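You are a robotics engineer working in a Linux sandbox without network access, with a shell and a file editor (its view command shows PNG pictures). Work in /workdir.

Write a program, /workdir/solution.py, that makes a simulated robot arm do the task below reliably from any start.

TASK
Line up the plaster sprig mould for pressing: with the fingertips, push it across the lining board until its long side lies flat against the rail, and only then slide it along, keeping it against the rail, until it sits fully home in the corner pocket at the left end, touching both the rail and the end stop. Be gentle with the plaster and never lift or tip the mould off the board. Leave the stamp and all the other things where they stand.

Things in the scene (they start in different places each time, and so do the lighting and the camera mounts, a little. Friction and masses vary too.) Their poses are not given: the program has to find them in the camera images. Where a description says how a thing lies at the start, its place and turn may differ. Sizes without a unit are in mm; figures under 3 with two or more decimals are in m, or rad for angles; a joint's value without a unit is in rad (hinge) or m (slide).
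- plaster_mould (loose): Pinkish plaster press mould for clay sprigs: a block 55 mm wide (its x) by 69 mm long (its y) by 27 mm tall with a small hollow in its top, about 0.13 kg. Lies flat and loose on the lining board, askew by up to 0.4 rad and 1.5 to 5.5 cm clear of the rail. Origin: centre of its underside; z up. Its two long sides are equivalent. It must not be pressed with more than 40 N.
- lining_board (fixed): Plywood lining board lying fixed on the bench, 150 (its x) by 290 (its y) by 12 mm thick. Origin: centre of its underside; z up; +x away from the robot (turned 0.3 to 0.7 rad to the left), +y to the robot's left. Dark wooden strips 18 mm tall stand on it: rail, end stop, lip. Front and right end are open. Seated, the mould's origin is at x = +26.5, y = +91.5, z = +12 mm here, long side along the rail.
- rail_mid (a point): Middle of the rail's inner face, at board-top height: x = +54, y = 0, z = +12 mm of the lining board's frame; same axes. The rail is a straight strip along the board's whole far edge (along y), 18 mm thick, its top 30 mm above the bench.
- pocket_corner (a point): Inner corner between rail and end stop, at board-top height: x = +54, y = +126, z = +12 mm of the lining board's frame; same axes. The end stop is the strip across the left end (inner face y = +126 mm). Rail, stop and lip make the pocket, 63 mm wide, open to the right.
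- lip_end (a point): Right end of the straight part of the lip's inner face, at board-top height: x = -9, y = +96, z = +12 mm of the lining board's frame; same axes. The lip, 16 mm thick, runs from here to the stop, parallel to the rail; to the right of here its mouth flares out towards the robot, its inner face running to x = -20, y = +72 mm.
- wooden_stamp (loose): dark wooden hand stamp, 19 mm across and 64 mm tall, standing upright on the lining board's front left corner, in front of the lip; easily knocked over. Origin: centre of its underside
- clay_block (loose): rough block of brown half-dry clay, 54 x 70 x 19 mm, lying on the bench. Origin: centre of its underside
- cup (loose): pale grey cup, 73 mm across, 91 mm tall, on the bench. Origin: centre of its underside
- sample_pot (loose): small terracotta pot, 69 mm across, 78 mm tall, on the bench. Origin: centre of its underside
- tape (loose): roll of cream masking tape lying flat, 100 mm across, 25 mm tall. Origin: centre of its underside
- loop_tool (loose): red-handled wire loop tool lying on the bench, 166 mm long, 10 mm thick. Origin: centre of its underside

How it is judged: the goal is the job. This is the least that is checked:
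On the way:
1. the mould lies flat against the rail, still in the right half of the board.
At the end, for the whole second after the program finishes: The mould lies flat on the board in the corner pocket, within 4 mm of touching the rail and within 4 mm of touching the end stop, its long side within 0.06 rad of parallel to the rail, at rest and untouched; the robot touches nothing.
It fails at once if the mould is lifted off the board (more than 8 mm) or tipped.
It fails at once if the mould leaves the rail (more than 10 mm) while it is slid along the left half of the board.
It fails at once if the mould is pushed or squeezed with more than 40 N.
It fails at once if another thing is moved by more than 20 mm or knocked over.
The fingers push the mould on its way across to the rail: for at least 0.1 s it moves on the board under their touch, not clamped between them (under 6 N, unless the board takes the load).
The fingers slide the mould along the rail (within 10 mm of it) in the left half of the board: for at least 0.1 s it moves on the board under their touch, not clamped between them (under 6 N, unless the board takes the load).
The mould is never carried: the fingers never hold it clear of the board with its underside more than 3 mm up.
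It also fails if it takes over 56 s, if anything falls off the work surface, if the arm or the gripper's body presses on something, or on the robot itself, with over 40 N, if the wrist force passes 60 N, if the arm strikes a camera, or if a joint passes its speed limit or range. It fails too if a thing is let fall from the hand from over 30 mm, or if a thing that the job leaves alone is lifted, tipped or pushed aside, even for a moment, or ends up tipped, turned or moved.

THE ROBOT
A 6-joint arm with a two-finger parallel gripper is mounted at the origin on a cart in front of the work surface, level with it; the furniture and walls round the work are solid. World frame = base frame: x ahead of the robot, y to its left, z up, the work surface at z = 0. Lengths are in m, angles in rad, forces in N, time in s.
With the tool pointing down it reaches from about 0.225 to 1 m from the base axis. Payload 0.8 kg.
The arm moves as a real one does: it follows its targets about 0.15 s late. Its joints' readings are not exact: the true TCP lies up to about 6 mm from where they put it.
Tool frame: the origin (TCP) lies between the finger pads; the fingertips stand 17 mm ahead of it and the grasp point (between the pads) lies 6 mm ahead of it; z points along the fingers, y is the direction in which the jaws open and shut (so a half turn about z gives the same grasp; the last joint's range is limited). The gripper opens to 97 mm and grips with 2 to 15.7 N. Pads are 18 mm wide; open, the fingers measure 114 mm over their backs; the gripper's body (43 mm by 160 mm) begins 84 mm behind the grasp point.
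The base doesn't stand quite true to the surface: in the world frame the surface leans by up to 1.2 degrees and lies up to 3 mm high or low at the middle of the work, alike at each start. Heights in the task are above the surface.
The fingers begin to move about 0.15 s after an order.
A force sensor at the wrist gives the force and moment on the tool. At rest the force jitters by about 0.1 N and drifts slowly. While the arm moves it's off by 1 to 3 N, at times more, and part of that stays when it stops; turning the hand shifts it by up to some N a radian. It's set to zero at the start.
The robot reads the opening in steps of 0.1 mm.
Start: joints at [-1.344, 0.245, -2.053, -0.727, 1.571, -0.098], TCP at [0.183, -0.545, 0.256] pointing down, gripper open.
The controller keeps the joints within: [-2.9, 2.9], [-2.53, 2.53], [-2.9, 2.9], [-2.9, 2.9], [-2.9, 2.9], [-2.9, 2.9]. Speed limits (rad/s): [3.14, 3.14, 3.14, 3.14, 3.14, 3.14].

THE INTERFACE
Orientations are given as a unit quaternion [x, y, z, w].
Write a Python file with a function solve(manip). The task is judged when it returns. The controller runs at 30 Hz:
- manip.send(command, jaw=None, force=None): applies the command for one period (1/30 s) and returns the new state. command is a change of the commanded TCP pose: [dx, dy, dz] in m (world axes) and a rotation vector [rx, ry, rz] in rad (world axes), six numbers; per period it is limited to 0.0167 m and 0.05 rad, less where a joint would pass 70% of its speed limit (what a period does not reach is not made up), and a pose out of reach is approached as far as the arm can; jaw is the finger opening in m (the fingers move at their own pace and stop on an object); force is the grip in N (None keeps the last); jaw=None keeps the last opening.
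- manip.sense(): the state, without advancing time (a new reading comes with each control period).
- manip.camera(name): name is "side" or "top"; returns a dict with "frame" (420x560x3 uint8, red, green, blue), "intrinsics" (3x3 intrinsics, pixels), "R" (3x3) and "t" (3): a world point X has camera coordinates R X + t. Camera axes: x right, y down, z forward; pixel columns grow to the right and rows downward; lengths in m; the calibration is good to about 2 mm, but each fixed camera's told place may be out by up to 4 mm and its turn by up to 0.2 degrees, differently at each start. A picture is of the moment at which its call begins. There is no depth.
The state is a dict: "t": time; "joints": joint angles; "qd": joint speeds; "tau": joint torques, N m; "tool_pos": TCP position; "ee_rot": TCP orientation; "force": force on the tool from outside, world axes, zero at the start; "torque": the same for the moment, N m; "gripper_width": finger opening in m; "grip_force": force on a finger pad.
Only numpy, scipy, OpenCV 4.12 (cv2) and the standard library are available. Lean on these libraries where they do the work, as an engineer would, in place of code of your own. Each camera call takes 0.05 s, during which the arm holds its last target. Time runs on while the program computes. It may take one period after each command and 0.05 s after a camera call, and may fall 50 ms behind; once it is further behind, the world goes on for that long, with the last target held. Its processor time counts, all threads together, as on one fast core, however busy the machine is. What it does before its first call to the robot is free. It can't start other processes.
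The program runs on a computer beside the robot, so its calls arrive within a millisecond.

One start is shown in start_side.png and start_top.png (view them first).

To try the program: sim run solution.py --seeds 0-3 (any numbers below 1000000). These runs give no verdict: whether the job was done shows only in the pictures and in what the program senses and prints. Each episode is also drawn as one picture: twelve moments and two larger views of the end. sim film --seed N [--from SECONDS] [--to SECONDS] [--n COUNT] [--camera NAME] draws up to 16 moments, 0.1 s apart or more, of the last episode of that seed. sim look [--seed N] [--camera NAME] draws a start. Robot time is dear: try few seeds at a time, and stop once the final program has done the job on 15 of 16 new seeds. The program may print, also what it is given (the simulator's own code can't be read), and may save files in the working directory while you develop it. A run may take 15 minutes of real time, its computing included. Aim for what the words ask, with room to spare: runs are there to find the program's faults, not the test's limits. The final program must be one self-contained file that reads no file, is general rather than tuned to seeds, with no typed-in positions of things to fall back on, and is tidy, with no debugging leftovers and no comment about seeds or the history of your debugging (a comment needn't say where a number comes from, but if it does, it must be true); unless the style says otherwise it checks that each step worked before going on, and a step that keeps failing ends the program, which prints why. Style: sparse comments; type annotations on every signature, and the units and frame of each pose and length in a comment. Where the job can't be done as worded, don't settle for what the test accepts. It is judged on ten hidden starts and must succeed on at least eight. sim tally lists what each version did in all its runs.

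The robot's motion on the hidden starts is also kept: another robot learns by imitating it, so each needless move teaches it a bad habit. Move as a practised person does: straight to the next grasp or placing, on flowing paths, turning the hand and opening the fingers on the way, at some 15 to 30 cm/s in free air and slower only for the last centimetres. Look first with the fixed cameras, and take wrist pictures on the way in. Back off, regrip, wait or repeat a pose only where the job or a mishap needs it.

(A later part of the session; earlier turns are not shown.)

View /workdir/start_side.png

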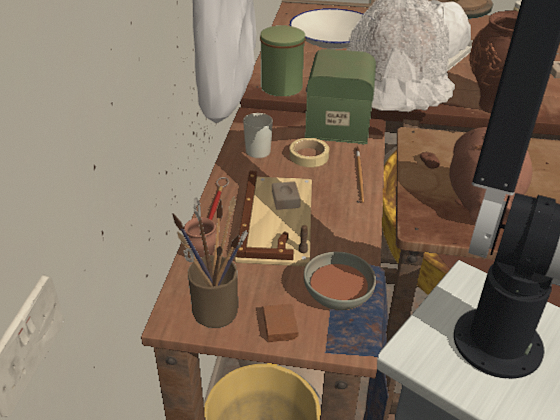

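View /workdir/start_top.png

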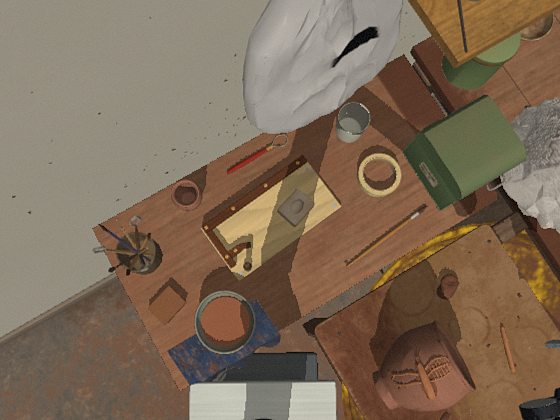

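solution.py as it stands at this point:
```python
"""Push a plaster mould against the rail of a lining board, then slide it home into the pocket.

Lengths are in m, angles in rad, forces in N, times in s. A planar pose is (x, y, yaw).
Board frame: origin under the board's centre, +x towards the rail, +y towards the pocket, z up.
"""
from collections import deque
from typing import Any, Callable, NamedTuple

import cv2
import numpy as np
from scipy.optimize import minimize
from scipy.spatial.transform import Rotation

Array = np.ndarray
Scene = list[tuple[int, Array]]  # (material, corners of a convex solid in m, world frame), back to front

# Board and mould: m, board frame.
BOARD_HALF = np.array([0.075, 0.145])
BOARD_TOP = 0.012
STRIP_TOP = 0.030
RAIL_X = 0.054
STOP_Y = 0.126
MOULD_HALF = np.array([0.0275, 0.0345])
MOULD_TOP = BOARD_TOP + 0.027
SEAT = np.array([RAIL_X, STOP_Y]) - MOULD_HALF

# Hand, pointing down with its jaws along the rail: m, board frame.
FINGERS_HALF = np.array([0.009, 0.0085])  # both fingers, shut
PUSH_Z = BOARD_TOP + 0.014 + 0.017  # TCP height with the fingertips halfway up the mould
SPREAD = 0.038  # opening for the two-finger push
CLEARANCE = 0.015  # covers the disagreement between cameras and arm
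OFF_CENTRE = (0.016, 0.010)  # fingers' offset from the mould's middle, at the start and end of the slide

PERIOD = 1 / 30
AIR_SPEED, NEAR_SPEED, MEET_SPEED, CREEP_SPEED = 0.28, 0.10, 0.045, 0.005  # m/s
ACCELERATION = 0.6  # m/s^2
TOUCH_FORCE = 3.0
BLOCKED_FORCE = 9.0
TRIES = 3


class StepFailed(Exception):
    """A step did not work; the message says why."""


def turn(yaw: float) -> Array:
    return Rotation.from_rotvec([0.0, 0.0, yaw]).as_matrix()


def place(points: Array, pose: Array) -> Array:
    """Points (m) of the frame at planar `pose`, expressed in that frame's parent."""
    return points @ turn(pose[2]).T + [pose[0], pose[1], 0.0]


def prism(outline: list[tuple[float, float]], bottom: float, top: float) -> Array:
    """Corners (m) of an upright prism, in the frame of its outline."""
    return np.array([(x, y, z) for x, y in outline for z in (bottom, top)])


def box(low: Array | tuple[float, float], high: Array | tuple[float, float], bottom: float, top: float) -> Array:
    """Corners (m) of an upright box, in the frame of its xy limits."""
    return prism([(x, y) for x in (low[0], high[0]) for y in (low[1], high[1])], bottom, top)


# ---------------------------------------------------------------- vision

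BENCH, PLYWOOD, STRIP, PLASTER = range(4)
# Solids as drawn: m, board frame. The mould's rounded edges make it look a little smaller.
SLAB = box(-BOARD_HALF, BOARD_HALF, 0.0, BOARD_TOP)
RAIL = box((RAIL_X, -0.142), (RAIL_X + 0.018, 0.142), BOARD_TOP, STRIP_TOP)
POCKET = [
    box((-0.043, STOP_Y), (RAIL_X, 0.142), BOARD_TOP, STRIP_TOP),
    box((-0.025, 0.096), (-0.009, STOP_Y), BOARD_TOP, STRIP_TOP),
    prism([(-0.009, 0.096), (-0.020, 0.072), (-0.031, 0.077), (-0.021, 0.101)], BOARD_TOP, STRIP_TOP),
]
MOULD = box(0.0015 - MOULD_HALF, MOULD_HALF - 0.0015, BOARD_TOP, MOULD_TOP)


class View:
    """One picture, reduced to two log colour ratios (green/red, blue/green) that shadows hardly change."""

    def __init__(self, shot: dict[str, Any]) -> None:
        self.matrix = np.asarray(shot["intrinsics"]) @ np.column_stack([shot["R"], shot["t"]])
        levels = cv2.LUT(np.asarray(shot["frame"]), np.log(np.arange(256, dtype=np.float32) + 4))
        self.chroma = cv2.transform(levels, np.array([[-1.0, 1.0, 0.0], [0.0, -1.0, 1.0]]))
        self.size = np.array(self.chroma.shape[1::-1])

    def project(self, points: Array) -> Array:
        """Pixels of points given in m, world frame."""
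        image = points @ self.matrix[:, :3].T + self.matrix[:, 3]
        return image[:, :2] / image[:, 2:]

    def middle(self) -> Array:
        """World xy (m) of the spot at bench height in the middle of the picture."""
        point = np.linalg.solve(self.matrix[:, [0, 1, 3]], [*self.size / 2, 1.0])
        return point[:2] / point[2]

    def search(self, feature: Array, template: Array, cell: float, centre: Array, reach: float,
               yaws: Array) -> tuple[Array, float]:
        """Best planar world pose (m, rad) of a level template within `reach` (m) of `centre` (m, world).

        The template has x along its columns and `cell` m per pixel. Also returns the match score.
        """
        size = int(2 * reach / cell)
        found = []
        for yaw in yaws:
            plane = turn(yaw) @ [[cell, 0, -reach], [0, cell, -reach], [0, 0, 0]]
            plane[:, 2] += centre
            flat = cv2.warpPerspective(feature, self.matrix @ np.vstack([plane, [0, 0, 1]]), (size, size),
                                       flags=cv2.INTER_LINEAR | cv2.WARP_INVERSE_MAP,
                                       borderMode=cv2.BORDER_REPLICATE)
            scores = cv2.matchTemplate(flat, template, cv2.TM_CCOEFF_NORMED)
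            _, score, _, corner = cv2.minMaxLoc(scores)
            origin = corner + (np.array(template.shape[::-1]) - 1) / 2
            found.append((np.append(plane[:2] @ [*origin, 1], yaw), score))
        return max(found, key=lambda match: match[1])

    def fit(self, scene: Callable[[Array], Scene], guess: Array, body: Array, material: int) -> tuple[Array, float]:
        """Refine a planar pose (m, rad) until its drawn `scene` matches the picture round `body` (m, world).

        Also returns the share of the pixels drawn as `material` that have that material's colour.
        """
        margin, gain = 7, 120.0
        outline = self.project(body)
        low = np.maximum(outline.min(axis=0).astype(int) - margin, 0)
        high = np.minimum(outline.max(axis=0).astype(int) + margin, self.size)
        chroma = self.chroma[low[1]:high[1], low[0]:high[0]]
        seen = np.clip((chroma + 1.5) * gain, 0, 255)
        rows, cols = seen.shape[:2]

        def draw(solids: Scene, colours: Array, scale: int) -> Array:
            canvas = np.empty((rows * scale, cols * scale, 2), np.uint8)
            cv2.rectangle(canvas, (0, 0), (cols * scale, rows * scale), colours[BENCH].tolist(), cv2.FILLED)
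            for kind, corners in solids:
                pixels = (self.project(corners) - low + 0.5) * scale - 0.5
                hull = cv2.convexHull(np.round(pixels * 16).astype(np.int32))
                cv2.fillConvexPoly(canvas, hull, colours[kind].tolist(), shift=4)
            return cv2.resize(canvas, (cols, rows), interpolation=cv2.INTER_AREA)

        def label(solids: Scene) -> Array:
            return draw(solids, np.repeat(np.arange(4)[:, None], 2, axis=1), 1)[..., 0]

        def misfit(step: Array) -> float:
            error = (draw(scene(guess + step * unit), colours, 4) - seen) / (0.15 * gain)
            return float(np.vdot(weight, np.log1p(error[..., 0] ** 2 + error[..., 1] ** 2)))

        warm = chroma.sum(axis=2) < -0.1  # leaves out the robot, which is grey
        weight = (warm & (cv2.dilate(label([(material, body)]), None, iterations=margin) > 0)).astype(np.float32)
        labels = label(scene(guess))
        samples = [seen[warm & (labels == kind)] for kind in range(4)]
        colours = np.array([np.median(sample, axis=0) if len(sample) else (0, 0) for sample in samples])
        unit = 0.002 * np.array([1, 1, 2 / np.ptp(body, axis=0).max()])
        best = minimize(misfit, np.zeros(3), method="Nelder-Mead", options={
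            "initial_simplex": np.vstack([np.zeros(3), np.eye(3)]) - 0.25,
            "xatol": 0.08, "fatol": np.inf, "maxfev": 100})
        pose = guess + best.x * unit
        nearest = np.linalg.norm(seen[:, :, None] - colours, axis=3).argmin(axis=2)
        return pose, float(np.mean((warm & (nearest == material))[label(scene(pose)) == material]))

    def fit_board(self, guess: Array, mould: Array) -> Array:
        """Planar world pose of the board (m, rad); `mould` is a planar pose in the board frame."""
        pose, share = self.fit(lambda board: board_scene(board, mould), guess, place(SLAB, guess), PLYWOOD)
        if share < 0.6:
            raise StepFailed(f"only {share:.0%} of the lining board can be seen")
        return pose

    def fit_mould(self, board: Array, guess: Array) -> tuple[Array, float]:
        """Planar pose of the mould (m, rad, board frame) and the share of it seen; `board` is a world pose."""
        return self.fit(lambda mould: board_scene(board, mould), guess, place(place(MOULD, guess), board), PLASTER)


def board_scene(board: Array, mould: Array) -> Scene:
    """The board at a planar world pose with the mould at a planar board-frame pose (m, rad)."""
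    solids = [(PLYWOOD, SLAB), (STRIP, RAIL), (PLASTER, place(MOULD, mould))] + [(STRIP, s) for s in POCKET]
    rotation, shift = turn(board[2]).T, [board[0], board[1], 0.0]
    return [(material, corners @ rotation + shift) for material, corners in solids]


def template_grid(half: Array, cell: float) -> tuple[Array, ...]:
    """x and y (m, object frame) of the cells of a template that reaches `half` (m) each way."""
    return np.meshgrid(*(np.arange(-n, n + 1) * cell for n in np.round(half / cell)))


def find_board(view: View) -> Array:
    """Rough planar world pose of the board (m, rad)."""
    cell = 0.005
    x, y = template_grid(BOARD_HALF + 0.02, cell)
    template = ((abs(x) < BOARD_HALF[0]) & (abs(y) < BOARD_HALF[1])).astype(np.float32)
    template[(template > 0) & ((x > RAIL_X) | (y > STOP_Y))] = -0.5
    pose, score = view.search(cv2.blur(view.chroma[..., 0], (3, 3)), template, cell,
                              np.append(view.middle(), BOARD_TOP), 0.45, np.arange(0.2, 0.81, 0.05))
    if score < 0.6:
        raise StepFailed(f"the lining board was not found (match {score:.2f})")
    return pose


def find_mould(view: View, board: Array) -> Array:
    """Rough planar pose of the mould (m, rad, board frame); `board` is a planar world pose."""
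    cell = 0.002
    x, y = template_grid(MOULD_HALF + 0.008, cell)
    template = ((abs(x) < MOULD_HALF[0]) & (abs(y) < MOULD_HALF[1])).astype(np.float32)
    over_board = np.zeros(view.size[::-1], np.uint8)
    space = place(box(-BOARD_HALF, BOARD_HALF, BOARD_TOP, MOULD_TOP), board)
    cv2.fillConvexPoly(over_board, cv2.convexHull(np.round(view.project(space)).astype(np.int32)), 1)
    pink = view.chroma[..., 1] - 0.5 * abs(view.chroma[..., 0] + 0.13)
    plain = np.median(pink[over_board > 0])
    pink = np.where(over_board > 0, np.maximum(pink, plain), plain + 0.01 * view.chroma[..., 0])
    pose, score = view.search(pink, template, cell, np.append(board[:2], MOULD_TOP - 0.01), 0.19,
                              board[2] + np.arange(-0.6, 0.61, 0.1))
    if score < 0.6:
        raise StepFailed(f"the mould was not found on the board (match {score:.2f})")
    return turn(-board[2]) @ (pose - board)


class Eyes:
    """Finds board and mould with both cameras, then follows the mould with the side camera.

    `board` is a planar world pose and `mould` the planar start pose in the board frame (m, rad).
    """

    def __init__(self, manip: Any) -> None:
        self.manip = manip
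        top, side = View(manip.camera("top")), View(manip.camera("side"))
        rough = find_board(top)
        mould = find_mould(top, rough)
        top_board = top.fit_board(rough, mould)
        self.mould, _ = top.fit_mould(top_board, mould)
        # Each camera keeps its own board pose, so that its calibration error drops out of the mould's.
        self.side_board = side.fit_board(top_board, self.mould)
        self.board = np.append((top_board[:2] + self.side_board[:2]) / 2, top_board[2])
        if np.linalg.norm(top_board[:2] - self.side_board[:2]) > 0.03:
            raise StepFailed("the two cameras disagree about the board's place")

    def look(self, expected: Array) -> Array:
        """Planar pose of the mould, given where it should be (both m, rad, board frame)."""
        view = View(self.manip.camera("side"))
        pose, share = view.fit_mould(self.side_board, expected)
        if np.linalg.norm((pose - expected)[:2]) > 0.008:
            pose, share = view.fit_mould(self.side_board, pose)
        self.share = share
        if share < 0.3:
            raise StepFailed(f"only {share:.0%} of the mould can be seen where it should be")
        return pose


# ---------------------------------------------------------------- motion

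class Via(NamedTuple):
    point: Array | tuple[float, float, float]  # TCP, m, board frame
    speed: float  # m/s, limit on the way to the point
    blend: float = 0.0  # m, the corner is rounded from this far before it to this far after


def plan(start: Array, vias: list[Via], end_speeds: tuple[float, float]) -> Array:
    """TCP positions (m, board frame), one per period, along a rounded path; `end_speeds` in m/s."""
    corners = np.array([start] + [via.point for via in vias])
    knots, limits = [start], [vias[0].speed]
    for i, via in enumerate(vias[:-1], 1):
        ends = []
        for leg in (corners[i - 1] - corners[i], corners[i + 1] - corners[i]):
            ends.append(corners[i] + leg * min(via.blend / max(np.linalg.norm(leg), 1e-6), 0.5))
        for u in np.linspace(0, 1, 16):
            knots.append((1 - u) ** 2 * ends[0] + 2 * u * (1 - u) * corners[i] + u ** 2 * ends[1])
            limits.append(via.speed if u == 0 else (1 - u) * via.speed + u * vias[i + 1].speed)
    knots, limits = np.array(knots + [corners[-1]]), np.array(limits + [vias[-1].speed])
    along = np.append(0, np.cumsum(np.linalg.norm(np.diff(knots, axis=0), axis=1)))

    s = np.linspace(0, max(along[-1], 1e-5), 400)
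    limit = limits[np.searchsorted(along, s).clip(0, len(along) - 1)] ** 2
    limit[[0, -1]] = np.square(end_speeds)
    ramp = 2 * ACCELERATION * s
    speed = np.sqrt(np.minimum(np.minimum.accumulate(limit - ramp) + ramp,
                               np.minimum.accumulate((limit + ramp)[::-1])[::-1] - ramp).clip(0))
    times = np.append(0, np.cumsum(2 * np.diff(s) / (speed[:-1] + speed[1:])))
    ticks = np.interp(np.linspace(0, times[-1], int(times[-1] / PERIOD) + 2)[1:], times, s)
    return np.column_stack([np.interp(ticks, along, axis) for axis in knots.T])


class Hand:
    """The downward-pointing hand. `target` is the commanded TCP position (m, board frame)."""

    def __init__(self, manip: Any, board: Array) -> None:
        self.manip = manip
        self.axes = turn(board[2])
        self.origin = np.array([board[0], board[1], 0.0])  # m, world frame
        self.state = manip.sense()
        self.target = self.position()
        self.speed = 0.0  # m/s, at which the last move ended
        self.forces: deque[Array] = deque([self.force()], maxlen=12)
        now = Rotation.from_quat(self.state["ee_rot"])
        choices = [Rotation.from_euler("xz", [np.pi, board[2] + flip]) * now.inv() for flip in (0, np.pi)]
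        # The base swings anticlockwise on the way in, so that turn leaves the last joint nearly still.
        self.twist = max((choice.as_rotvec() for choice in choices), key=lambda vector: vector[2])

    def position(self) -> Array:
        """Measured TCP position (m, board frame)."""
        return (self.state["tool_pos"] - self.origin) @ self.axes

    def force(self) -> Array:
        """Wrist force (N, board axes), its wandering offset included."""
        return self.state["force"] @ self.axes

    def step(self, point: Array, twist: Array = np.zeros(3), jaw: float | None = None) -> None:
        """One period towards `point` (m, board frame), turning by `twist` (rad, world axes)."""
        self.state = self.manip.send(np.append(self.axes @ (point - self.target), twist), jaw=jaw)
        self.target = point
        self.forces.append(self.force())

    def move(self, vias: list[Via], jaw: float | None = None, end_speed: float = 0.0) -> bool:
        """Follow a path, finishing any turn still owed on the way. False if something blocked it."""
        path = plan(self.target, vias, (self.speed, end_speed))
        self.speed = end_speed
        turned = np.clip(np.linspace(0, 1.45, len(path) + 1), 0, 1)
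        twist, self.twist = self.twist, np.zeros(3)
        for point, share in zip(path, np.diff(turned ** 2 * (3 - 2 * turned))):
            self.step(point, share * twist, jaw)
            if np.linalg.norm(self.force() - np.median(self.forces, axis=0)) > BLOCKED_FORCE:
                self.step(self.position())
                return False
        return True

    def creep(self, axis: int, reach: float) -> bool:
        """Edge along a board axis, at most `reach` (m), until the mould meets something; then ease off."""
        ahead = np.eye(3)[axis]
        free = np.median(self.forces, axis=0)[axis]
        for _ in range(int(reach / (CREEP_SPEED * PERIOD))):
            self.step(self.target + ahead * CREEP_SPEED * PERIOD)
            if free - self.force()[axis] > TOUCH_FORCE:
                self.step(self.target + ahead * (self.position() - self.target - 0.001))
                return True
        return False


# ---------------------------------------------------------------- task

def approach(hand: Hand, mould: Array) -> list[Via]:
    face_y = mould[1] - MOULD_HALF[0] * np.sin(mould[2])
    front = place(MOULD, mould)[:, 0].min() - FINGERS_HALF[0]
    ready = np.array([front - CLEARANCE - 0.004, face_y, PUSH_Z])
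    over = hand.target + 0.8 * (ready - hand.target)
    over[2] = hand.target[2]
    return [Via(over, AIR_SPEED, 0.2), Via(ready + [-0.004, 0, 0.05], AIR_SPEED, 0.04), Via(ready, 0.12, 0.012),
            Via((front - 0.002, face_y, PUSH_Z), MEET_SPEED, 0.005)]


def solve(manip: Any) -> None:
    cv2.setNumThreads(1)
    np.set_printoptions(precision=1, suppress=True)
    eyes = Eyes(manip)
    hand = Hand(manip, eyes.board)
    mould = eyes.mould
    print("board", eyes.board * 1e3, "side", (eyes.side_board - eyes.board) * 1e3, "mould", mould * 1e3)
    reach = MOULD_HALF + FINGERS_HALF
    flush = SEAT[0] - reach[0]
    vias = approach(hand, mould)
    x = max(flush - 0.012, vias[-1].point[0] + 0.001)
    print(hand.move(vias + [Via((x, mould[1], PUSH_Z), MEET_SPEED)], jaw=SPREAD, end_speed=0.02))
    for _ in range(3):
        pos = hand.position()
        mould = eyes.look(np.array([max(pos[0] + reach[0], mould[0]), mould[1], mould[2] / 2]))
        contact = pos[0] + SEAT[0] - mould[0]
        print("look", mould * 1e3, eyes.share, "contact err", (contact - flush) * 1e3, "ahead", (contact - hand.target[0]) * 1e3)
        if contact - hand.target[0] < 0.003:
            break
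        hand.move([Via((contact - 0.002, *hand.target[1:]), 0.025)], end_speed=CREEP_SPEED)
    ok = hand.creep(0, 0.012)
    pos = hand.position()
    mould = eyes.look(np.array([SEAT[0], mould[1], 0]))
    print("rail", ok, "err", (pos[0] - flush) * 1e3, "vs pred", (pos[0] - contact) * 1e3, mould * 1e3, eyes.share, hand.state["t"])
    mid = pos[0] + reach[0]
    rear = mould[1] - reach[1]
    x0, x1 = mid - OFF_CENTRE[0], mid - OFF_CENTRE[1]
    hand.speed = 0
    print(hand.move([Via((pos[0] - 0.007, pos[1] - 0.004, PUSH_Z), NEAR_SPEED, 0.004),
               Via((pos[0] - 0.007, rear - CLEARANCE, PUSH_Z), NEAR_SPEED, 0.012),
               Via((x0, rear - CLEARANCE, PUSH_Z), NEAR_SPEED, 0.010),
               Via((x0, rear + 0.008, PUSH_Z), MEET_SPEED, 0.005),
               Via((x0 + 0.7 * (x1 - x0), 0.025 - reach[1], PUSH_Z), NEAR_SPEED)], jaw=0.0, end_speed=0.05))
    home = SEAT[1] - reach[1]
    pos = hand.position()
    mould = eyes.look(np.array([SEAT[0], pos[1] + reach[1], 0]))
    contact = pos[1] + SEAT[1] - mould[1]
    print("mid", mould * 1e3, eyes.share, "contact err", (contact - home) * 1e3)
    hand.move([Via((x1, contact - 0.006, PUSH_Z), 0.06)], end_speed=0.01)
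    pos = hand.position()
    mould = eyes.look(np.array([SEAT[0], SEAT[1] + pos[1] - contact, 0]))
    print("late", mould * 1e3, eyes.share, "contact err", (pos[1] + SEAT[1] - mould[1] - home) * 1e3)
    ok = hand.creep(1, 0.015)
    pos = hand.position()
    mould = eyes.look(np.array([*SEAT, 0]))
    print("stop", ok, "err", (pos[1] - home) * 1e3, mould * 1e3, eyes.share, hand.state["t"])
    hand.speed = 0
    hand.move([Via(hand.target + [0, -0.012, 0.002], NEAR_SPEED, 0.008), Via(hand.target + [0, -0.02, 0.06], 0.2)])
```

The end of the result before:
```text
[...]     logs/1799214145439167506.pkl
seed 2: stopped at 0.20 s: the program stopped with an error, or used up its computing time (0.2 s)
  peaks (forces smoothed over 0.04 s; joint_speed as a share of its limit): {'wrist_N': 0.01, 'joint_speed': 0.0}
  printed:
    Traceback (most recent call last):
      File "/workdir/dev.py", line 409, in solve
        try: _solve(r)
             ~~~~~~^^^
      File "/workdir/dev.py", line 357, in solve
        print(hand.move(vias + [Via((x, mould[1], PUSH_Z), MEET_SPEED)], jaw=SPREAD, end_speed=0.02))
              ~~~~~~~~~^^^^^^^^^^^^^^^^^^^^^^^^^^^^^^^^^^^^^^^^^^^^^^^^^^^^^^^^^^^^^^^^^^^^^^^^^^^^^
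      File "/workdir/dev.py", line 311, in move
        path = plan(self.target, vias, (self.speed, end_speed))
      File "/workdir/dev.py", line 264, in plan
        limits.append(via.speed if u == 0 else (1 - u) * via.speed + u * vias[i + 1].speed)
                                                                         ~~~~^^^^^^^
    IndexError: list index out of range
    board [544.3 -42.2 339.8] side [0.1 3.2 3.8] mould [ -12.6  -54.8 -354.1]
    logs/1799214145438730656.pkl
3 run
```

```bash
cd /workdir; sed -i 's/u \* vias\[i + 1\].speed/u * vias[i].speed/' solution.py; rm logs/*; python3 - <<'E'
from solution import *
np.set_printoptions(precision=3,suppress=True)
class M:
    def sense(s):return dict(tool_pos=np.array([.183,-.545,.256]),ee_rot=np.array([.8121,-.5835,0,0]),force=np.zeros(3))
h=Hand(M(),np.array([.5,-.05,.5]));print(h.twist)
p=plan(h.target,approach(h,np.array([-.01,-.06,.3])),(0,.02))
v=np.linalg.norm(np.diff(p,axis=0),axis=1)*30
for a,b in list(zip(p,v))[::4]:print(a,h.axes@a+h.origin,round(b,3))
E
(cat solution.py; echo "TOUCH=True"; cat wrap.py) > dev.py; sim run dev.py --seeds 0-2
```

```text
[-0.     0.     1.746]
[-0.515 -0.282  0.256] [ 0.183 -0.544  0.256] 0.022
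[-0.508 -0.279  0.256] [ 0.188 -0.538  0.256] 0.11
[-0.491 -0.271  0.256] [ 0.199 -0.523  0.256] 0.19
[-0.465 -0.258  0.256] [ 0.216 -0.499  0.256] 0.27
[-0.432 -0.242  0.256] [ 0.237 -0.469  0.256] 0.28
[-0.398 -0.226  0.256] [ 0.259 -0.439  0.256] 0.28
[-0.364 -0.209  0.256] [ 0.281 -0.408  0.256] 0.28
[-0.331 -0.193  0.256] [ 0.302 -0.378  0.256] 0.28
[-0.297 -0.177  0.255] [ 0.324 -0.348  0.255] 0.28
[-0.264 -0.161  0.252] [ 0.345 -0.317  0.252] 0.28
[-0.231 -0.145  0.246] [ 0.367 -0.287  0.246] 0.28
[-0.198 -0.129  0.237] [ 0.388 -0.258  0.237] 0.28
[-0.167 -0.114  0.223] [ 0.408 -0.23   0.223] 0.28
[-0.139 -0.1    0.202] [ 0.425 -0.204  0.202] 0.28
[-0.118 -0.089  0.173] [ 0.439 -0.185  0.173] 0.28
[-0.102 -0.081  0.141] [ 0.45  -0.17   0.141] 0.28
[-0.086 -0.073  0.111] [ 0.459 -0.156  0.111] 0.223
[-0.078 -0.069  0.086] [ 0.465 -0.148  0.086] 0.16
[-0.075 -0.068  0.068] [ 0.467 -0.146  0.068] 0.12
[-0.073 -0.068  0.052] [ 0.468 -0.145  0.052] 0.101
[-0.067 -0.068  0.044] [ 0.474 -0.142  0.044] 0.053
[-0.061 -0.068  0.043] [ 0.479 -0.139  0.043] 0.045
seed 0: ran (15.43 s)
  peaks (forces smoothed over 0.04 s; joint_speed as a share of its limit): {'wrist_N': 28.14, 'joint_speed': 0.26}
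  printed:
    board [501.3 -54.9 307.2] side [-3.8  3.4  4.9] mould [ -5.9 -44.6 177.3]
    True
    look [  8.1 -47.  -17.7] 0.6973684210526315 contact err 0.5896129800274166 ahead 12.589612980027416
    look [ 22.3 -45.7 -25.3] 0.7178807947019867 contact err -0.36584720499128337 ahead 1.0445398149813
    rail True err -1.594911902289376 vs pred -1.2290646972980928 [ 25.2 -44.9 -19.1] 0.7131474103585658 4.5
    True
    mid [25.4 19.4  4.1] 0.9215686274509803 contact err -6.978886775189299
    late [ 25.2  80.3 -12.8] 0.9647798742138365 contact err -8.81837733476968
    stop True err -6.29828512270713 [25.4 94.1  0.4] 0.9687964338781575 9.3167
    logs/1799214165823590526.pkl
    z err 5.0
    z err 4.9
seed 1: ran (16.13 s)
  peaks (forces smoothed over 0.04 s; joint_speed as a share of its limit): {'wrist_N': 32.65, 'joint_speed': 0.23}
  printed:
    board [505.3 -10.2 682.8] side [ 1.4 -4.5 -2.6] mould [-20.3 -71.7 -76.3]
    True
    look [  9.2 -72.  -37.3] 0.9266467065868264 contact err -0.77554353954685 ahead 11.224456460453151
    look [ 20.8 -72.3 -38.8] 0.9164222873900293 contact err -0.49030671296296235 ahead 2.285236826583888
    rail True err -2.039713550137252 vs pred -1.5494068371742897 [ 27.8 -72.3   9.3] 0.9255952380952381 5.0
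    True
    mid [ 27.5  15.7 -24.6] 0.944300518134715 contact err -3.4405868901721885
    late [ 27.7  80.3 -14.1] 0.9768707482993197 contact err -5.157111698948662
    stop True err -4.140994664334034 [27.1 92.  24.7] 0.9740853658536586 9.9167
    logs/1799214166905602690.pkl
    z err 4.6
    z err 4.4
seed 2: ran (18.6 s)
  peaks (forces smoothed over 0.04 s; joint_speed as a share of its limit): {'wrist_N': 9.32, 'joint_speed': 0.23}
  printed:
    board [544.3 -42.2 339.8] side [0.1 3.2 3.8] mould [ -12.6  -54.8 -354.1]
    True
    look [ 15.2 -53.9  10. ] 0.7486263736263736 contact err -6.434966545655268 ahead 5.565033454344732
    look [ 21.2 -54.9  -3.3] 0.7531380753138075 contact err -6.116312191487071 ahead 2.3186543541681983
    rail True err -7.065967308231863 vs pred -0.9496551167447915 [ 25.2 -53.3 -19.1] 0.7351724137931035 4.9
    True
    mid [ 25.4  18.3 -14. ] 0.9224030037546934 contact err -5.809962997056675
    late [25.3 79.5 -0.2] 0.9604086845466155 contact err -6.690698608648842
    stop True err -5.677516500936723 [25.4 92.6 -5.7] 0.9420289855072463 9.7833
    logs/1799214168596508840.pkl
    z err 4.9
    z err 6.5
seed 0 drawn, picture: /workdir/pics/film_19_0.png
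seed 1 drawn, picture: /workdir/pics/film_19_1.png
seed 2 drawn, picture: /workdir/pics/film_19_2.png
3 run
```

View /workdir/pics/film_19_1.png

```bash
cd /workdir; cat > pl.py <<'E'
import pickle,sys,numpy as np
np.set_printoptions(precision=1,suppress=True,linewidth=200)
log,shots,A,o=pickle.load(open(sys.argv[1],'rb'))
t0,t1,k=float(sys.argv[2]),float(sys.argv[3]),int(sys.argv[4])
c=(shots[0][2]['tool_pos']-o)@A
for i,(d,s) in enumerate(log):
    c=c+d[:3]@A
    if t0<s['t']<t1 and i%k==0:print('%.2f'%s['t'],c*1e3,(s['tool_pos']-o)@A*1e3,s['force']@A,round(s['gripper_width']*1e3,1))
E
python3 pl.py logs/1799214166905602690.pkl 2.6 11 1;  for f in logs/*; do python3 - $f <<'E'
import pickle,sys,numpy as np
log,shots,A,o=pickle.load(open(sys.argv[1],'rb'))
F=np.array([s['force']@A for d,s in log]);b=np.median(F[90:],axis=0);print((F[90:]-b).min(0),(F[90:]-b).max(0))
E
done
```

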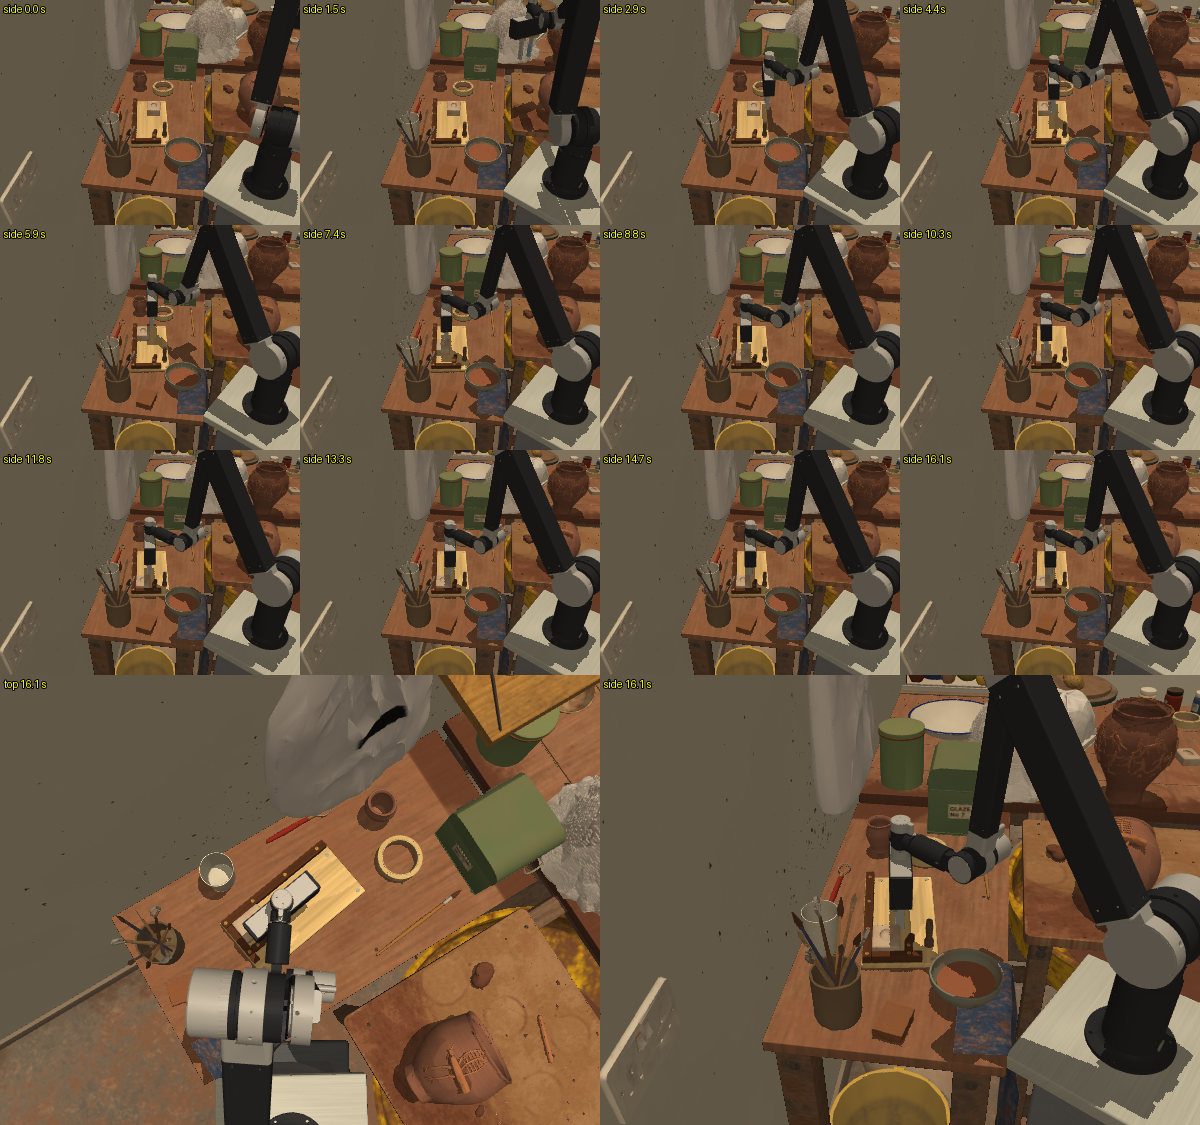

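```text
2.63 [-79.  -69.6  70.4] [-84.9 -72.5  99. ] [5.8 6.3 0.7] 38.1
2.67 [-78.6 -69.6  66.4] [-83.  -71.9  93.3] [5.6 6.6 1.6] 38.1
2.70 [-78.3 -69.6  62.5] [-81.5 -71.4  88.1] [4.7 5.7 0.9] 38.1
2.73 [-78.  -69.6  58.5] [-80.4 -71.1  83.2] [4.6 6.4 0.8] 38.1
2.77 [-77.7 -69.6  54.5] [-79.5 -70.9  78.6] [4.7 7.3 0.8] 38.1
2.80 [-77.1 -69.6  50.9] [-78.8 -70.7  74.3] [4.8 6.5 1.3] 38.1
2.83 [-76.  -69.6  47.9] [-78.3 -70.6  70.2] [5.3 6.4 0.5] 38.1
2.87 [-74.5 -69.6  45.5] [-77.8 -70.4  66.1] [ 5.8  7.2 -0. ] 38.1
2.90 [-72.7 -69.6  44.1] [-77.5 -70.1  62.1] [ 4.8  7.3 -0. ] 38.1
2.93 [-70.9 -69.6  43.3] [-77.  -69.5  58.4] [4.5 7.  1. ] 38.1
2.97 [-69.2 -69.6  43. ] [-76.5 -68.6  54.8] [4.4 7.1 0.1] 38.1
3.00 [-67.7 -69.6  43. ] [-75.9 -67.5  51.6] [ 3.8  7.3 -0.5] 38.1
3.03 [-66.2 -69.6  43. ] [-74.9 -66.8  49. ] [ 5.3  6.5 -0.5] 38.1
3.07 [-64.7 -69.6  43. ] [-73.4 -66.7  47.2] [ 4.4  7.1 -0.3] 38.1
3.10 [-63.2 -69.6  43. ] [-71.7 -67.   46.1] [ 4.7  6.9 -0.4] 38.1
3.13 [-61.7 -69.6  43. ] [-69.9 -67.6  45.5] [4.5 7.2 0.5] 38.1
3.17 [-60.2 -69.7  43. ] [-68.  -68.2  45.3] [4.9 6.8 0.1] 38.1
3.20 [-58.7 -69.7  43. ] [-66.  -68.9  45.3] [ 5.8  6.2 -0.7] 38.1
3.23 [-57.2 -69.8  43. ] [-64.2 -69.5  45.4] [ 5.7  6.5 -0.8] 38.1
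3.27 [-55.7 -69.8  43. ] [-62.4 -69.8  45.4] [ 5.2  6.8 -0.3] 38.1
3.30 [-54.2 -69.9  43. ] [-60.9 -70.   45.2] [ 4.7  6.9 -0.1] 38.1
3.33 [-52.7 -70.   43. ] [-59.4 -70.1  45. ] [ 3.5  6.9 -0.1] 38.1
3.37 [-51.2 -70.1  43. ] [-57.9 -70.2  44.9] [3.9 7.  0.4] 38.1
3.40 [-49.7 -70.2  43. ] [-56.4 -70.4  44.8] [4.3 6.2 1. ] 38.1
3.43 [-48.2 -70.2  43. ] [-55.  -70.5  44.6] [4.6 6.3 1. ] 38.1
3.47 [-46.7 -70.3  43. ] [-53.5 -70.6  44.5] [4.5 6.4 0.9] 38.1
3.50 [-45.2 -70.4  43. ] [-52.  -70.6  44.4] [4.4 7.  0.2] 38.1
3.53 [-43.8 -70.5  43. ] [-50.5 -70.7  44.3] [3.6 7.5 0.4] 38.1
3.57 [-42.3 -70.6  43. ] [-49.1 -70.7  44.2] [ 3.8  6.9 -0.2] 38.1
3.60 [-40.8 -70.7  43. ] [-47.6 -70.8  44.1] [ 4.3  6.5 -0.2] 38.1
3.63 [-39.3 -70.7  43. ] [-46.1 -70.8  44. ] [ 4.5  6.4 -0. ] 38.1
3.67 [-37.8 -70.8  43. ] [-44.6 -70.9  44. ] [4.  7.2 0.3] 38.1
3.70 [-36.3 -70.9  43. ] [-43.1 -71.   43.9] [ 3.9  6.6 -0. ] 38.1
3.73 [-34.8 -71.   43. ] [-41.6 -71.1  43.9] [4.5 6.8 0.5] 38.1
3.77 [-33.3 -71.1  43. ] [-40.1 -71.2  43.9] [4.7 7.2 0.2] 38.1
3.80 [-31.8 -71.2  43. ] [-38.6 -71.3  43.9] [4.8 6.4 0.8] 38.1
3.83 [-30.3 -71.2  43. ] [-37.1 -71.4  43.8] [4.2 6.9 0.4] 38.1
3.87 [-28.8 -71.3  43. ] [-35.6 -71.4  43.8] [4.  7.  0.3] 38.1
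3.90 [-27.3 -71.4  43. ] [-34.1 -71.5  43.8] [3.8 7.3 0.9] 38.1
3.93 [-25.8 -71.5  43. ] [-32.6 -71.6  43.8] [ 3.8  7.3 -0. ] 38.1
3.97 [-24.3 -71.6  43. ] [-31.1 -71.7  43.8] [ 4.2  7.  -0.2] 38.1
4.00 [-23.1 -71.6  43. ] [-29.6 -71.8  43.8] [4.2 7.2 0.3] 38.1
4.03 [-22.  -71.7  43. ] [-28.  -71.8  43.8] [4.6 7.3 0.2] 38.1
4.12 [-21.2 -71.7  43. ] [-24.6 -72.   43.8] [4.9 6.3 0.7] 38.1
4.15 [-20.4 -71.7  43. ] [-23.6 -72.   43.8] [4.7 6.4 0.6] 38.1
4.18 [-19.6 -71.7  43. ] [-22.9 -72.   43.7] [4.3 6.5 0.6] 38.1
4.22 [-18.8 -71.7  43. ] [-22.2 -72.   43.7] [4.  6.3 0.6] 38.1
4.25 [-18.  -71.7  43. ] [-21.5 -72.   43.7] [3.9 6.3 0.4] 38.1
4.28 [-17.2 -71.7  43. ] [-20.8 -72.   43.7] [4.4 6.9 0.3] 38.1
4.32 [-16.4 -71.7  43. ] [-20.1 -72.   43.7] [4.5 6.4 0.4] 38.1
4.35 [-15.6 -71.7  43. ] [-19.3 -72.   43.7] [4.3 7.  0.7] 38.1
4.38 [-14.8 -71.7  43. ] [-18.5 -72.   43.7] [4.6 7.  0.5] 38.1
4.42 [-14.  -71.7  43. ] [-17.7 -72.   43.7] [4.4 6.3 0.5] 38.1
4.45 [-13.2 -71.7  43. ] [-16.9 -72.1  43.7] [4.1 6.6 0.4] 38.1
4.48 [-12.8 -71.7  43. ] [-16.1 -72.   43.7] [4.4 6.7 0.4] 38.1
4.57 [-12.6 -71.7  43. ] [-14.3 -72.1  43.7] [ 5.1  6.5 -0.1] 38.1
4.60 [-12.4 -71.7  43. ] [-13.8 -72.1  43.7] [4.9 6.3 0.1] 38.1
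4.63 [-12.3 -71.7  43. ] [-13.4 -72.   43.7] [ 5.1  6.4 -0. ] 38.1
4.67 [-12.1 -71.7  43. ] [-13.1 -72.   43.7] [ 4.4  6.4 -0.1] 38.1
4.70 [-11.9 -71.7  43. ] [-12.9 -72.   43.7] [ 4.2  6.5 -0.1] 38.1
4.73 [-11.8 -71.7  43. ] [-12.7 -72.   43.7] [4.6 6.6 0.1] 38.1
4.77 [-11.6 -71.7  43. ] [-12.6 -72.   43.7] [ 4.9  7.  -0.1] 38.1
4.80 [-11.4 -71.7  43. ] [-12.4 -72.   43.7] [5.  6.9 0.2] 38.1
4.83 [-11.3 -71.7  43. ] [-12.2 -72.   43.7] [4.7 6.8 0.2] 38.1
4.87 [-11.1 -71.7  43. ] [-12.1 -72.   43.7] [3.9 6.7 0.8] 38.1
4.90 [-10.9 -71.7  43. ] [-12.1 -72.   43.7] [2.7 7.1 2. ] 37.9
4.93 [-10.8 -71.7  43. ] [-12.1 -72.   43.7] [2.2 7.3 2.3] 37.9
4.97 [-10.6 -71.7  43. ] [-12.1 -72.   43.7] [1.3 7.3 2.8] 37.9
5.00 [-13.1 -71.7  43. ] [-12.  -72.   43.7] [0.4 7.5 3.8] 37.9
5.08 [-13.4 -71.9  43. ] [-12.  -72.   43.7] [0.6 7.9 4.1] 37.9
5.12 [-14.1 -72.5  43. ] [-12.  -72.   43.7] [0.6 7.5 4.2] 37.9
5.15 [-15.5 -73.4  43. ] [-12.  -72.   43.7] [0.5 7.6 4.2] 37.9
5.18 [-17.2 -74.9  43. ] [-12.  -72.   43.6] [0.5 7.7 4.3] 37.9
5.22 [-18.7 -77.4  43. ] [-12.  -72.1  43.7] [2.1 6.5 2.2] 37.5
5.25 [-19.  -80.7  43. ] [-12.3 -72.3  43.7] [ 5.4  7.4 -0.6] 34.8
5.28 [-19. -84.  43.] [-13.  -73.   43.7] [ 4.9  6.8 -0.4] 31.0
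5.32 [-19.  -87.3  43. ] [-14.2 -74.1  43.7] [4.6 7.4 0.4] 26.6
5.35 [-19.  -90.6  43. ] [-15.2 -76.1  43.8] [4.  6.5 0.1] 21.9
5.38 [-19.  -93.9  43. ] [-16.  -78.7  43.9] [ 4.3  6.9 -0.6] 17.2
5.42 [-19.  -97.3  43. ] [-16.6 -81.6  43.9] [ 4.8  6.7 -0.9] 12.3
5.45 [ -19.  -100.6   43. ] [-17.1 -84.9  43.9] [ 5.2  6.6 -0.4] 7.3
5.48 [ -19.  -103.9   43. ] [-17.3 -88.5  43.9] [5.3 7.2 0.1] 3.7
5.52 [ -19.  -107.2   43. ] [-17.6 -92.1  43.9] [5.2 6.9 1. ] 1.8
5.55 [ -19.  -110.5   43. ] [-17.8 -95.7  44. ] [5.6 6.  0.6] 0.9
5.58 [ -19.  -113.8   43. ] [-18.  -99.2  43.9] [ 5.5  6.7 -0.1] 0.4
5.62 [ -19.  -117.1   43. ] [ -18.2 -102.7   43.9] [ 5.2  7.5 -0.1] 0.4
5.65 [ -18.9 -120.4   43. ] [ -18.4 -106.1   43.9] [ 5.7  6.5 -1. ] 0.4
5.68 [ -18.2 -123.6   43. ] [ -18.5 -109.5   43.8] [ 5.3  6.9 -0.6] 0.4
5.72 [ -16.7 -126.5   43. ] [ -18.7 -112.9   43.8] [ 4.4  7.2 -1. ] 0.4
5.75 [ -14.2 -128.7   43. ] [ -18.6 -116.2   43.8] [ 6.   7.7 -0.4] 0.4
5.78 [ -11.1 -129.9   43. ] [ -18.2 -119.4   43.7] [ 5.2  6.6 -0.6] 0.4
5.82 [  -7.8 -130.3   43. ] [ -17.4 -122.5   43.7] [ 4.4  7.  -0.7] 0.4
5.85 [  -4.5 -130.3   43. ] [ -15.9 -125.1   43.8] [ 4.6  6.5 -0.1] 0.4
5.88 [  -1.2 -130.3   43. ] [ -14.2 -127.5   43.8] [ 5.   7.  -0.3] 0.4
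5.92 [   1.8 -129.9   43. ] [ -12.6 -129.8   43.8] [ 4.4  7.1 -0.4] 0.4
5.95 [   4.4 -129.    43. ] [ -10.5 -131.4   43.8] [ 4.2  7.  -0.6] 0.4
5.98 [   6.3 -127.5   43. ] [  -8.  -132.2   43.8] [ 3.1  6.6 -0.2] 0.4
6.02 [   7.4 -125.6   43. ] [  -5.2 -132.5   43.8] [ 5.5  6.8 -0.2] 0.4
6.05 [   8.1 -123.8   43. ] [  -2.4 -132.1   43.8] [5.2 5.5 0.8] 0.4
6.08 [   8.3 -122.2   43. ] [   0.2 -131.1   43.8] [5.6 5.4 0.6] 0.4
6.12 [   8.4 -120.6   43. ] [   2.3 -129.7   43.8] [5.7 6.8 0. ] 0.4
6.15 [   8.5 -119.2   43. ] [   4.1 -128.1   43.8] [ 5.5  6.9 -0.1] 0.4
6.18 [   8.5 -117.7   43. ] [   5.7 -126.7   43.8] [5.1 6.8 0.3] 0.4
6.22 [   8.5 -116.2   43. ] [   7.1 -125.5   43.8] [5.4 7.4 0.9] 0.4
6.25 [   8.5 -114.7   43. ] [   8.2 -124.5   43.8] [5.7 7.  0.7] 0.4
6.28 [   8.5 -113.2   43. ] [   9.  -123.2   43.7] [ 5.3  6.5 -0.2] 0.4
6.32 [   8.5 -111.6   43. ] [   9.3 -121.5   43.3] [ 5.   6.7 -0.4] 0.4
6.35 [   8.5 -109.8   43. ] [   9.2 -119.5   42.6] [ 4.6  6.7 -0.5] 0.4
6.38 [   8.5 -107.6   43. ] [   8.9 -117.5   42. ] [4.2 5.5 1.2] 0.4
6.42 [   8.6 -105.    43. ] [   8.7 -115.5   41.4] [5.6 6.  1. ] 0.4
6.45 [   8.7 -101.9   43. ] [   8.5 -113.4   41. ] [5.4 5.2 0.3] 0.4
6.48 [  8.9 -98.6  43. ] [   8.4 -111.2   40.9] [ 5.1  5.1 -0.1] 0.4
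6.52 [  9.  -95.3  43. ] [   8.3 -108.6   40.9] [ 4.6  5.8 -0.3] 0.4
6.55 [  9.2 -92.   43. ] [   8.2 -105.7   41. ] [5.6 7.  0.2] 0.4
6.58 [  9.3 -88.6  43. ] [   8.2 -102.7   41.3] [4.5 6.5 0.2] 0.4
6.62 [  9.5 -85.3  43. ] [  8.3 -99.6  41.6] [ 5.1  6.6 -0.9] 0.4
6.65 [  9.6 -82.   43. ] [  8.5 -96.4  41.9] [ 4.6  5.8 -0.3] 0.4
6.68 [  9.8 -78.7  43. ] [  8.7 -93.2  42.3] [ 3.5  6.1 -0.4] 0.4
6.72 [ 10.  -75.4  43. ] [  8.9 -89.9  42.6] [3.3 5.6 0.2] 0.4
6.75 [ 10.1 -72.1  43. ] [  9.1 -86.7  42.8] [5.3 5.9 0.1] 0.4
6.78 [ 10.3 -68.8  43. ] [  9.3 -83.4  43. ] [ 4.6  7.2 -0.8] 0.4
6.82 [ 10.4 -65.5  43. ] [  9.5 -80.1  43.2] [ 5.2  6.6 -1.9] 0.4
6.85 [ 10.6 -62.2  43. ] [  9.7 -76.8  43.4] [ 5.3  6.7 -1. ] 0.4
6.88 [ 10.7 -58.9  43. ] [  9.9 -73.5  43.5] [ 5.4  6.  -0.7] 0.4
6.92 [ 10.9 -55.6  43. ] [ 10.1 -70.2  43.5] [ 4.5  7.4 -0.7] 0.4
6.95 [ 11.  -52.3  43. ] [ 10.2 -66.9  43.6] [4.  7.3 0.2] 0.4
6.98 [ 11.2 -49.   43. ] [ 10.3 -63.7  43.6] [ 4.4  6.1 -0.4] 0.4
7.02 [ 11.4 -45.7  43. ] [ 10.5 -60.4  43.7] [ 4.4  5.8 -0.3] 0.4
7.05 [ 11.5 -42.4  43. ] [ 10.6 -57.1  43.7] [ 5.2  5.5 -0.8] 0.4
7.08 [ 11.7 -39.1  43. ] [ 10.8 -53.8  43.7] [4.6 6.4 0.4] 0.4
7.12 [ 11.8 -35.8  43. ] [ 10.9 -50.5  43.7] [4.8 7.8 0.6] 0.4
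7.15 [ 12.  -32.4  43. ] [ 11.1 -47.2  43.7] [5.4 7.3 0. ] 0.4
7.18 [ 12.1 -29.1  43. ] [ 11.2 -43.9  43.8] [ 4.1  6.9 -0.9] 0.4
7.22 [ 12.3 -25.8  43. ] [ 11.4 -40.6  43.8] [ 5.1  6.3 -0.7] 0.4
7.25 [ 12.4 -22.6  43. ] [ 11.6 -37.3  43.8] [ 4.2  6.  -0.4] 0.4
7.28 [ 12.6 -20.   43. ] [ 11.7 -34.   43.8] [ 3.9  5.  -0.5] 0.4
7.32 [ 12.7 -18.   43. ] [ 11.9 -30.7  43.8] [3.7 5.7 0.2] 0.4
7.40 [ 12.7 -16.1  43. ] [ 12.1 -23.4  43.7] [4.2 6.  0.1] 0.4
7.43 [ 12.8 -14.1  43. ] [ 12.2 -21.4  43.7] [4.7 6.3 0.2] 0.4
7.47 [ 12.8 -12.2  43. ] [ 12.3 -19.7  43.7] [4.6 5.6 0.6] 0.4
7.50 [ 12.9 -10.2  43. ] [ 12.5 -18.2  43.8] [4.5 6.  0.7] 0.4
7.53 [13.  -8.2 43. ] [ 12.6 -16.7  43.8] [ 4.4  5.9 -0.5] 0.4
7.57 [13.  -6.2 43. ] [ 12.7 -15.   43.8] [ 4.   6.1 -0.3] 0.4
7.60 [13.1 -4.3 43. ] [ 12.7 -13.2  43.8] [ 4.7  6.  -0.4] 0.4
7.63 [13.2 -2.3 43. ] [ 12.7 -11.3  43.8] [ 4.4  6.  -0.2] 0.4
7.67 [13.2 -0.3 43. ] [12.8 -9.4 43.8] [ 3.7  5.1 -0.2] 0.4
7.70 [13.3  1.7 43. ] [12.8 -7.4 43.8] [4.2 5.6 0.2] 0.4
7.73 [13.3  3.6 43. ] [12.8 -5.4 43.7] [4.2 6.  0.8] 0.4
7.77 [13.4  5.6 43. ] [12.9 -3.5 43.8] [4.3 5.5 0.7] 0.4
7.80 [13.5  7.6 43. ] [12.9 -1.5 43.8] [4.  6.2 1. ] 0.4
7.83 [13.5  9.6 43. ] [13.   0.5 43.8] [4.4 7.  0.5] 0.4
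7.87 [13.6 11.5 43. ] [13.1  2.5 43.8] [ 4.4  6.4 -0.3] 0.4
7.90 [13.7 13.5 43. ] [13.1  4.5 43.8] [4.4 6.2 0.1] 0.4
7.93 [13.7 15.5 43. ] [13.2  6.5 43.8] [4.3 5.6 0.4] 0.4
7.97 [13.8 17.5 43. ] [13.3  8.4 43.8] [5.4 5.7 0.2] 0.4
8.00 [13.8 19.4 43. ] [13.4 10.4 43.8] [4.7 6.6 0.4] 0.4
8.03 [13.9 21.4 43. ] [13.4 12.4 43.8] [ 4.6  6.9 -0.1] 0.4
8.07 [14.  23.4 43. ] [13.5 14.4 43.8] [ 4.8  7.7 -0.2] 0.4
8.10 [14.  25.3 43. ] [13.5 16.4 43.8] [4.3 6.5 0.3] 0.4
8.13 [14.1 27.3 43. ] [13.6 18.3 43.8] [ 5.2  6.  -0.1] 0.4
8.17 [14.2 29.3 43. ] [13.7 20.3 43.8] [ 4.8  5.6 -0.3] 0.4
8.20 [14.2 31.3 43. ] [13.7 22.3 43.8] [ 5.4  6.8 -0.7] 0.4
8.23 [14.3 33.2 43. ] [13.8 24.2 43.8] [ 4.9  6.8 -0.8] 0.4
8.27 [14.3 35.2 43. ] [13.9 26.2 43.8] [ 4.1  6.4 -0.3] 0.4
8.30 [14.4 37.1 43. ] [13.9 28.2 43.8] [4.6 6.8 0.6] 0.4
8.33 [14.4 38.4 43. ] [14.  30.2 43.8] [ 4.3  6.  -0. ] 0.4
8.37 [14.5 39.1 43. ] [14.  32.1 43.8] [4.1 6.5 0.6] 0.4
8.45 [14.5 39.2 43. ] [14.1 36.2 43.7] [ 5.2  6.1 -0.5] 0.4
8.48 [14.5 39.4 43. ] [14.1 37.2 43.7] [ 4.9  6.3 -0.4] 0.4
8.52 [14.5 39.6 43. ] [14.2 37.9 43.7] [4.3 6.6 0.2] 0.4
8.55 [14.5 39.7 43. ] [14.2 38.3 43.7] [4.8 6.5 0.1] 0.4
8.58 [14.5 39.9 43. ] [14.3 38.6 43.8] [ 4.7  6.3 -0.2] 0.4
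8.62 [14.5 40.1 43. ] [14.3 38.8 43.8] [ 4.7  6.4 -0.3] 0.4
8.65 [14.5 40.2 43. ] [14.3 39.  43.8] [ 4.6  6.3 -0.2] 0.4
8.68 [14.5 40.4 43. ] [14.3 39.1 43.8] [ 4.7  6.2 -0.3] 0.4
8.72 [14.5 40.6 43. ] [14.3 39.3 43.8] [ 4.6  6.3 -0.4] 0.4
8.75 [14.5 40.7 43. ] [14.3 39.5 43.8] [ 5.   6.1 -0.1] 0.4
8.78 [14.5 40.9 43. ] [14.3 39.6 43.8] [ 5.   6.4 -0.4] 0.4
8.82 [14.5 41.1 43. ] [14.3 39.8 43.8] [ 4.7  6.1 -0. ] 0.4
8.85 [14.5 41.2 43. ] [14.3 40.  43.8] [ 5.1  6.2 -0.2] 0.4
8.88 [14.5 41.4 43. ] [14.3 40.1 43.8] [ 4.8  6.4 -0.1] 0.4
8.92 [14.5 41.6 43. ] [14.3 40.3 43.8] [ 4.7  6.7 -0.3] 0.4
8.95 [14.5 41.7 43. ] [14.3 40.5 43.8] [ 4.9  6.4 -0.4] 0.4
8.98 [14.5 41.9 43. ] [14.3 40.7 43.8] [ 5.   6.6 -0.4] 0.4
9.02 [14.5 42.1 43. ] [14.3 40.9 43.8] [ 4.9  6.2 -0.6] 0.4
9.05 [14.5 42.2 43. ] [14.3 41.  43.8] [ 5.2  6.1 -0.5] 0.4
9.08 [14.5 42.4 43. ] [14.3 41.2 43.8] [ 5.   6.1 -0.4] 0.4
9.12 [14.5 42.6 43. ] [14.3 41.4 43.8] [ 4.9  6.1 -0.2] 0.4
9.15 [14.5 42.7 43. ] [14.3 41.5 43.8] [ 5.2  6.  -0. ] 0.4
9.18 [14.5 42.9 43. ] [14.3 41.7 43.8] [ 5.1  5.9 -0.1] 0.4
9.22 [14.5 43.1 43. ] [14.3 41.9 43.8] [5.1 6.1 0.1] 0.4
9.25 [14.5 43.2 43. ] [14.3 42.1 43.8] [ 5.5  6.1 -0.1] 0.4
9.28 [14.5 43.4 43. ] [14.3 42.2 43.8] [ 5.4  6.4 -0.3] 0.4
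9.32 [14.5 43.6 43. ] [14.3 42.4 43.8] [ 5.1  6.6 -0.4] 0.4
9.35 [14.5 43.7 43. ] [14.3 42.6 43.8] [ 4.9  6.3 -0.2] 0.4
9.38 [14.5 43.9 43. ] [14.2 42.7 43.8] [ 4.6  6.5 -0.3] 0.4
9.42 [14.5 44.1 43. ] [14.3 42.9 43.8] [ 5.1  6.5 -0.3] 0.4
9.45 [14.5 44.2 43. ] [14.3 43.1 43.8] [ 5.   6.3 -0.2] 0.4
9.48 [14.5 44.4 43. ] [14.3 43.2 43.8] [ 5.2  6.3 -0.3] 0.4
9.52 [14.5 44.6 43. ] [14.2 43.4 43.8] [ 5.1  6.3 -0.1] 0.4
9.55 [14.5 44.7 43. ] [14.2 43.6 43.8] [ 5.4  6.3 -0.2] 0.4
9.58 [14.5 44.9 43. ] [14.2 43.7 43.8] [ 5.1  6.5 -0. ] 0.4
9.62 [14.5 45.1 43. ] [14.2 43.9 43.8] [5.2 6.5 0. ] 0.4
9.65 [14.5 45.2 43. ] [14.3 44.1 43.8] [ 5.2  6.  -0.1] 0.4
9.68 [14.5 45.4 43. ] [14.2 44.2 43.8] [ 5.4  6.1 -0.4] 0.4
9.72 [14.5 45.6 43. ] [14.3 44.3 43.9] [ 5.5  5.3 -0.1] 0.4
9.75 [14.5 45.7 43. ] [14.3 44.3 43.9] [4.9 4.9 0.1] 0.4
9.78 [14.5 45.9 43. ] [14.3 44.3 43.9] [ 4.6  4.2 -0.2] 0.4
9.82 [14.5 46.1 43. ] [14.4 44.3 44. ] [ 4.5  3.9 -0.1] 0.4
9.85 [14.5 46.2 43. ] [14.3 44.3 44. ] [ 4.1  3.6 -0.1] 0.4
9.88 [14.5 46.4 43. ] [14.4 44.3 44.1] [ 4.1  2.8 -0.2] 0.4
9.92 [14.5 43.3 43. ] [14.3 44.4 44.1] [ 3.7  2.3 -0.4] 0.4
10.00 [14.5 43.  43. ] [14.3 44.4 44.1] [ 3.7  2.3 -0.4] 0.4
10.03 [14.5 42.1 43.2] [14.4 44.4 44.1] [ 3.8  2.3 -0.3] 0.4
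10.07 [14.5 40.6 43.5] [14.3 44.4 44.1] [ 3.8  2.4 -0.5] 0.4
10.10 [14.5 38.4 43.8] [14.3 44.4 44.1] [ 4.3  1.9 -0.3] 0.4
10.13 [14.5 35.7 44.5] [14.3 44.4 44.1] [6.  0.5 0.3] 0.4
10.17 [14.5 32.9 46.4] [14.1 44.2 43.8] [6.4 3.6 0.9] 0.4
10.20 [14.5 30.9 49.9] [13.8 44.1 43.6] [6.1 6.4 1.2] 0.4
10.23 [14.5 30.  54.5] [13.1 43.4 43.4] [4.9 6.8 0.5] 0.4
10.27 [14.5 29.3 59.8] [12.6 41.9 44.2] [5.2 5.9 0.1] 0.4
10.30 [14.5 28.5 65.7] [12.6 39.9 46.1] [ 5.6  5.1 -0.6] 0.4
10.33 [14.5 27.6 72. ] [12.7 37.9 49.1] [ 5.3  5.4 -0.9] 0.4
10.37 [14.5 26.8 77.9] [12.9 36.1 53. ] [5.1 5.9 0.2] 0.4
10.40 [14.5 26.1 83.2] [13.1 34.6 57.7] [ 5.6  6.1 -0.8] 0.4
10.43 [14.5 25.4 87.8] [13.2 33.4 62.9] [5.2 6.6 1. ] 0.4
10.47 [14.5 24.9 91.8] [13.3 32.2 68.5] [5.1 6.1 0. ] 0.4
10.50 [14.5 24.4 95.2] [13.5 31.2 74.1] [ 5.8  5.7 -0.5] 0.4
10.53 [14.5 24.  98. ] [13.7 30.2 79.4] [ 4.7  6.1 -0.6] 0.4
10.57 [ 14.5  23.7 100.2] [13.9 29.4 84.3] [ 5.2  6.7 -0.8] 0.4
10.60 [ 14.5  23.5 101.8] [14.  28.7 88.7] [ 6.3  5.6 -0.1] 0.4
10.63 [ 14.5  23.4 102.7] [14.1 28.1 92.5] [ 5.2  6.3 -0.5] 0.4
10.67 [ 14.5  23.3 103. ] [14.2 27.6 95.7] [4.7 7.1 0.5] 0.4
[-4.55916598 -3.73982986 -1.22649683] [1.30944547 1.79805405 4.89519771]
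[-4.26753364 -5.93557822 -1.82397083] [1.74019198 1.45627383 4.34297111]
[-5.1158858  -3.89839006 -1.74502417] [2.07110482 2.36153387 5.81089007]
```

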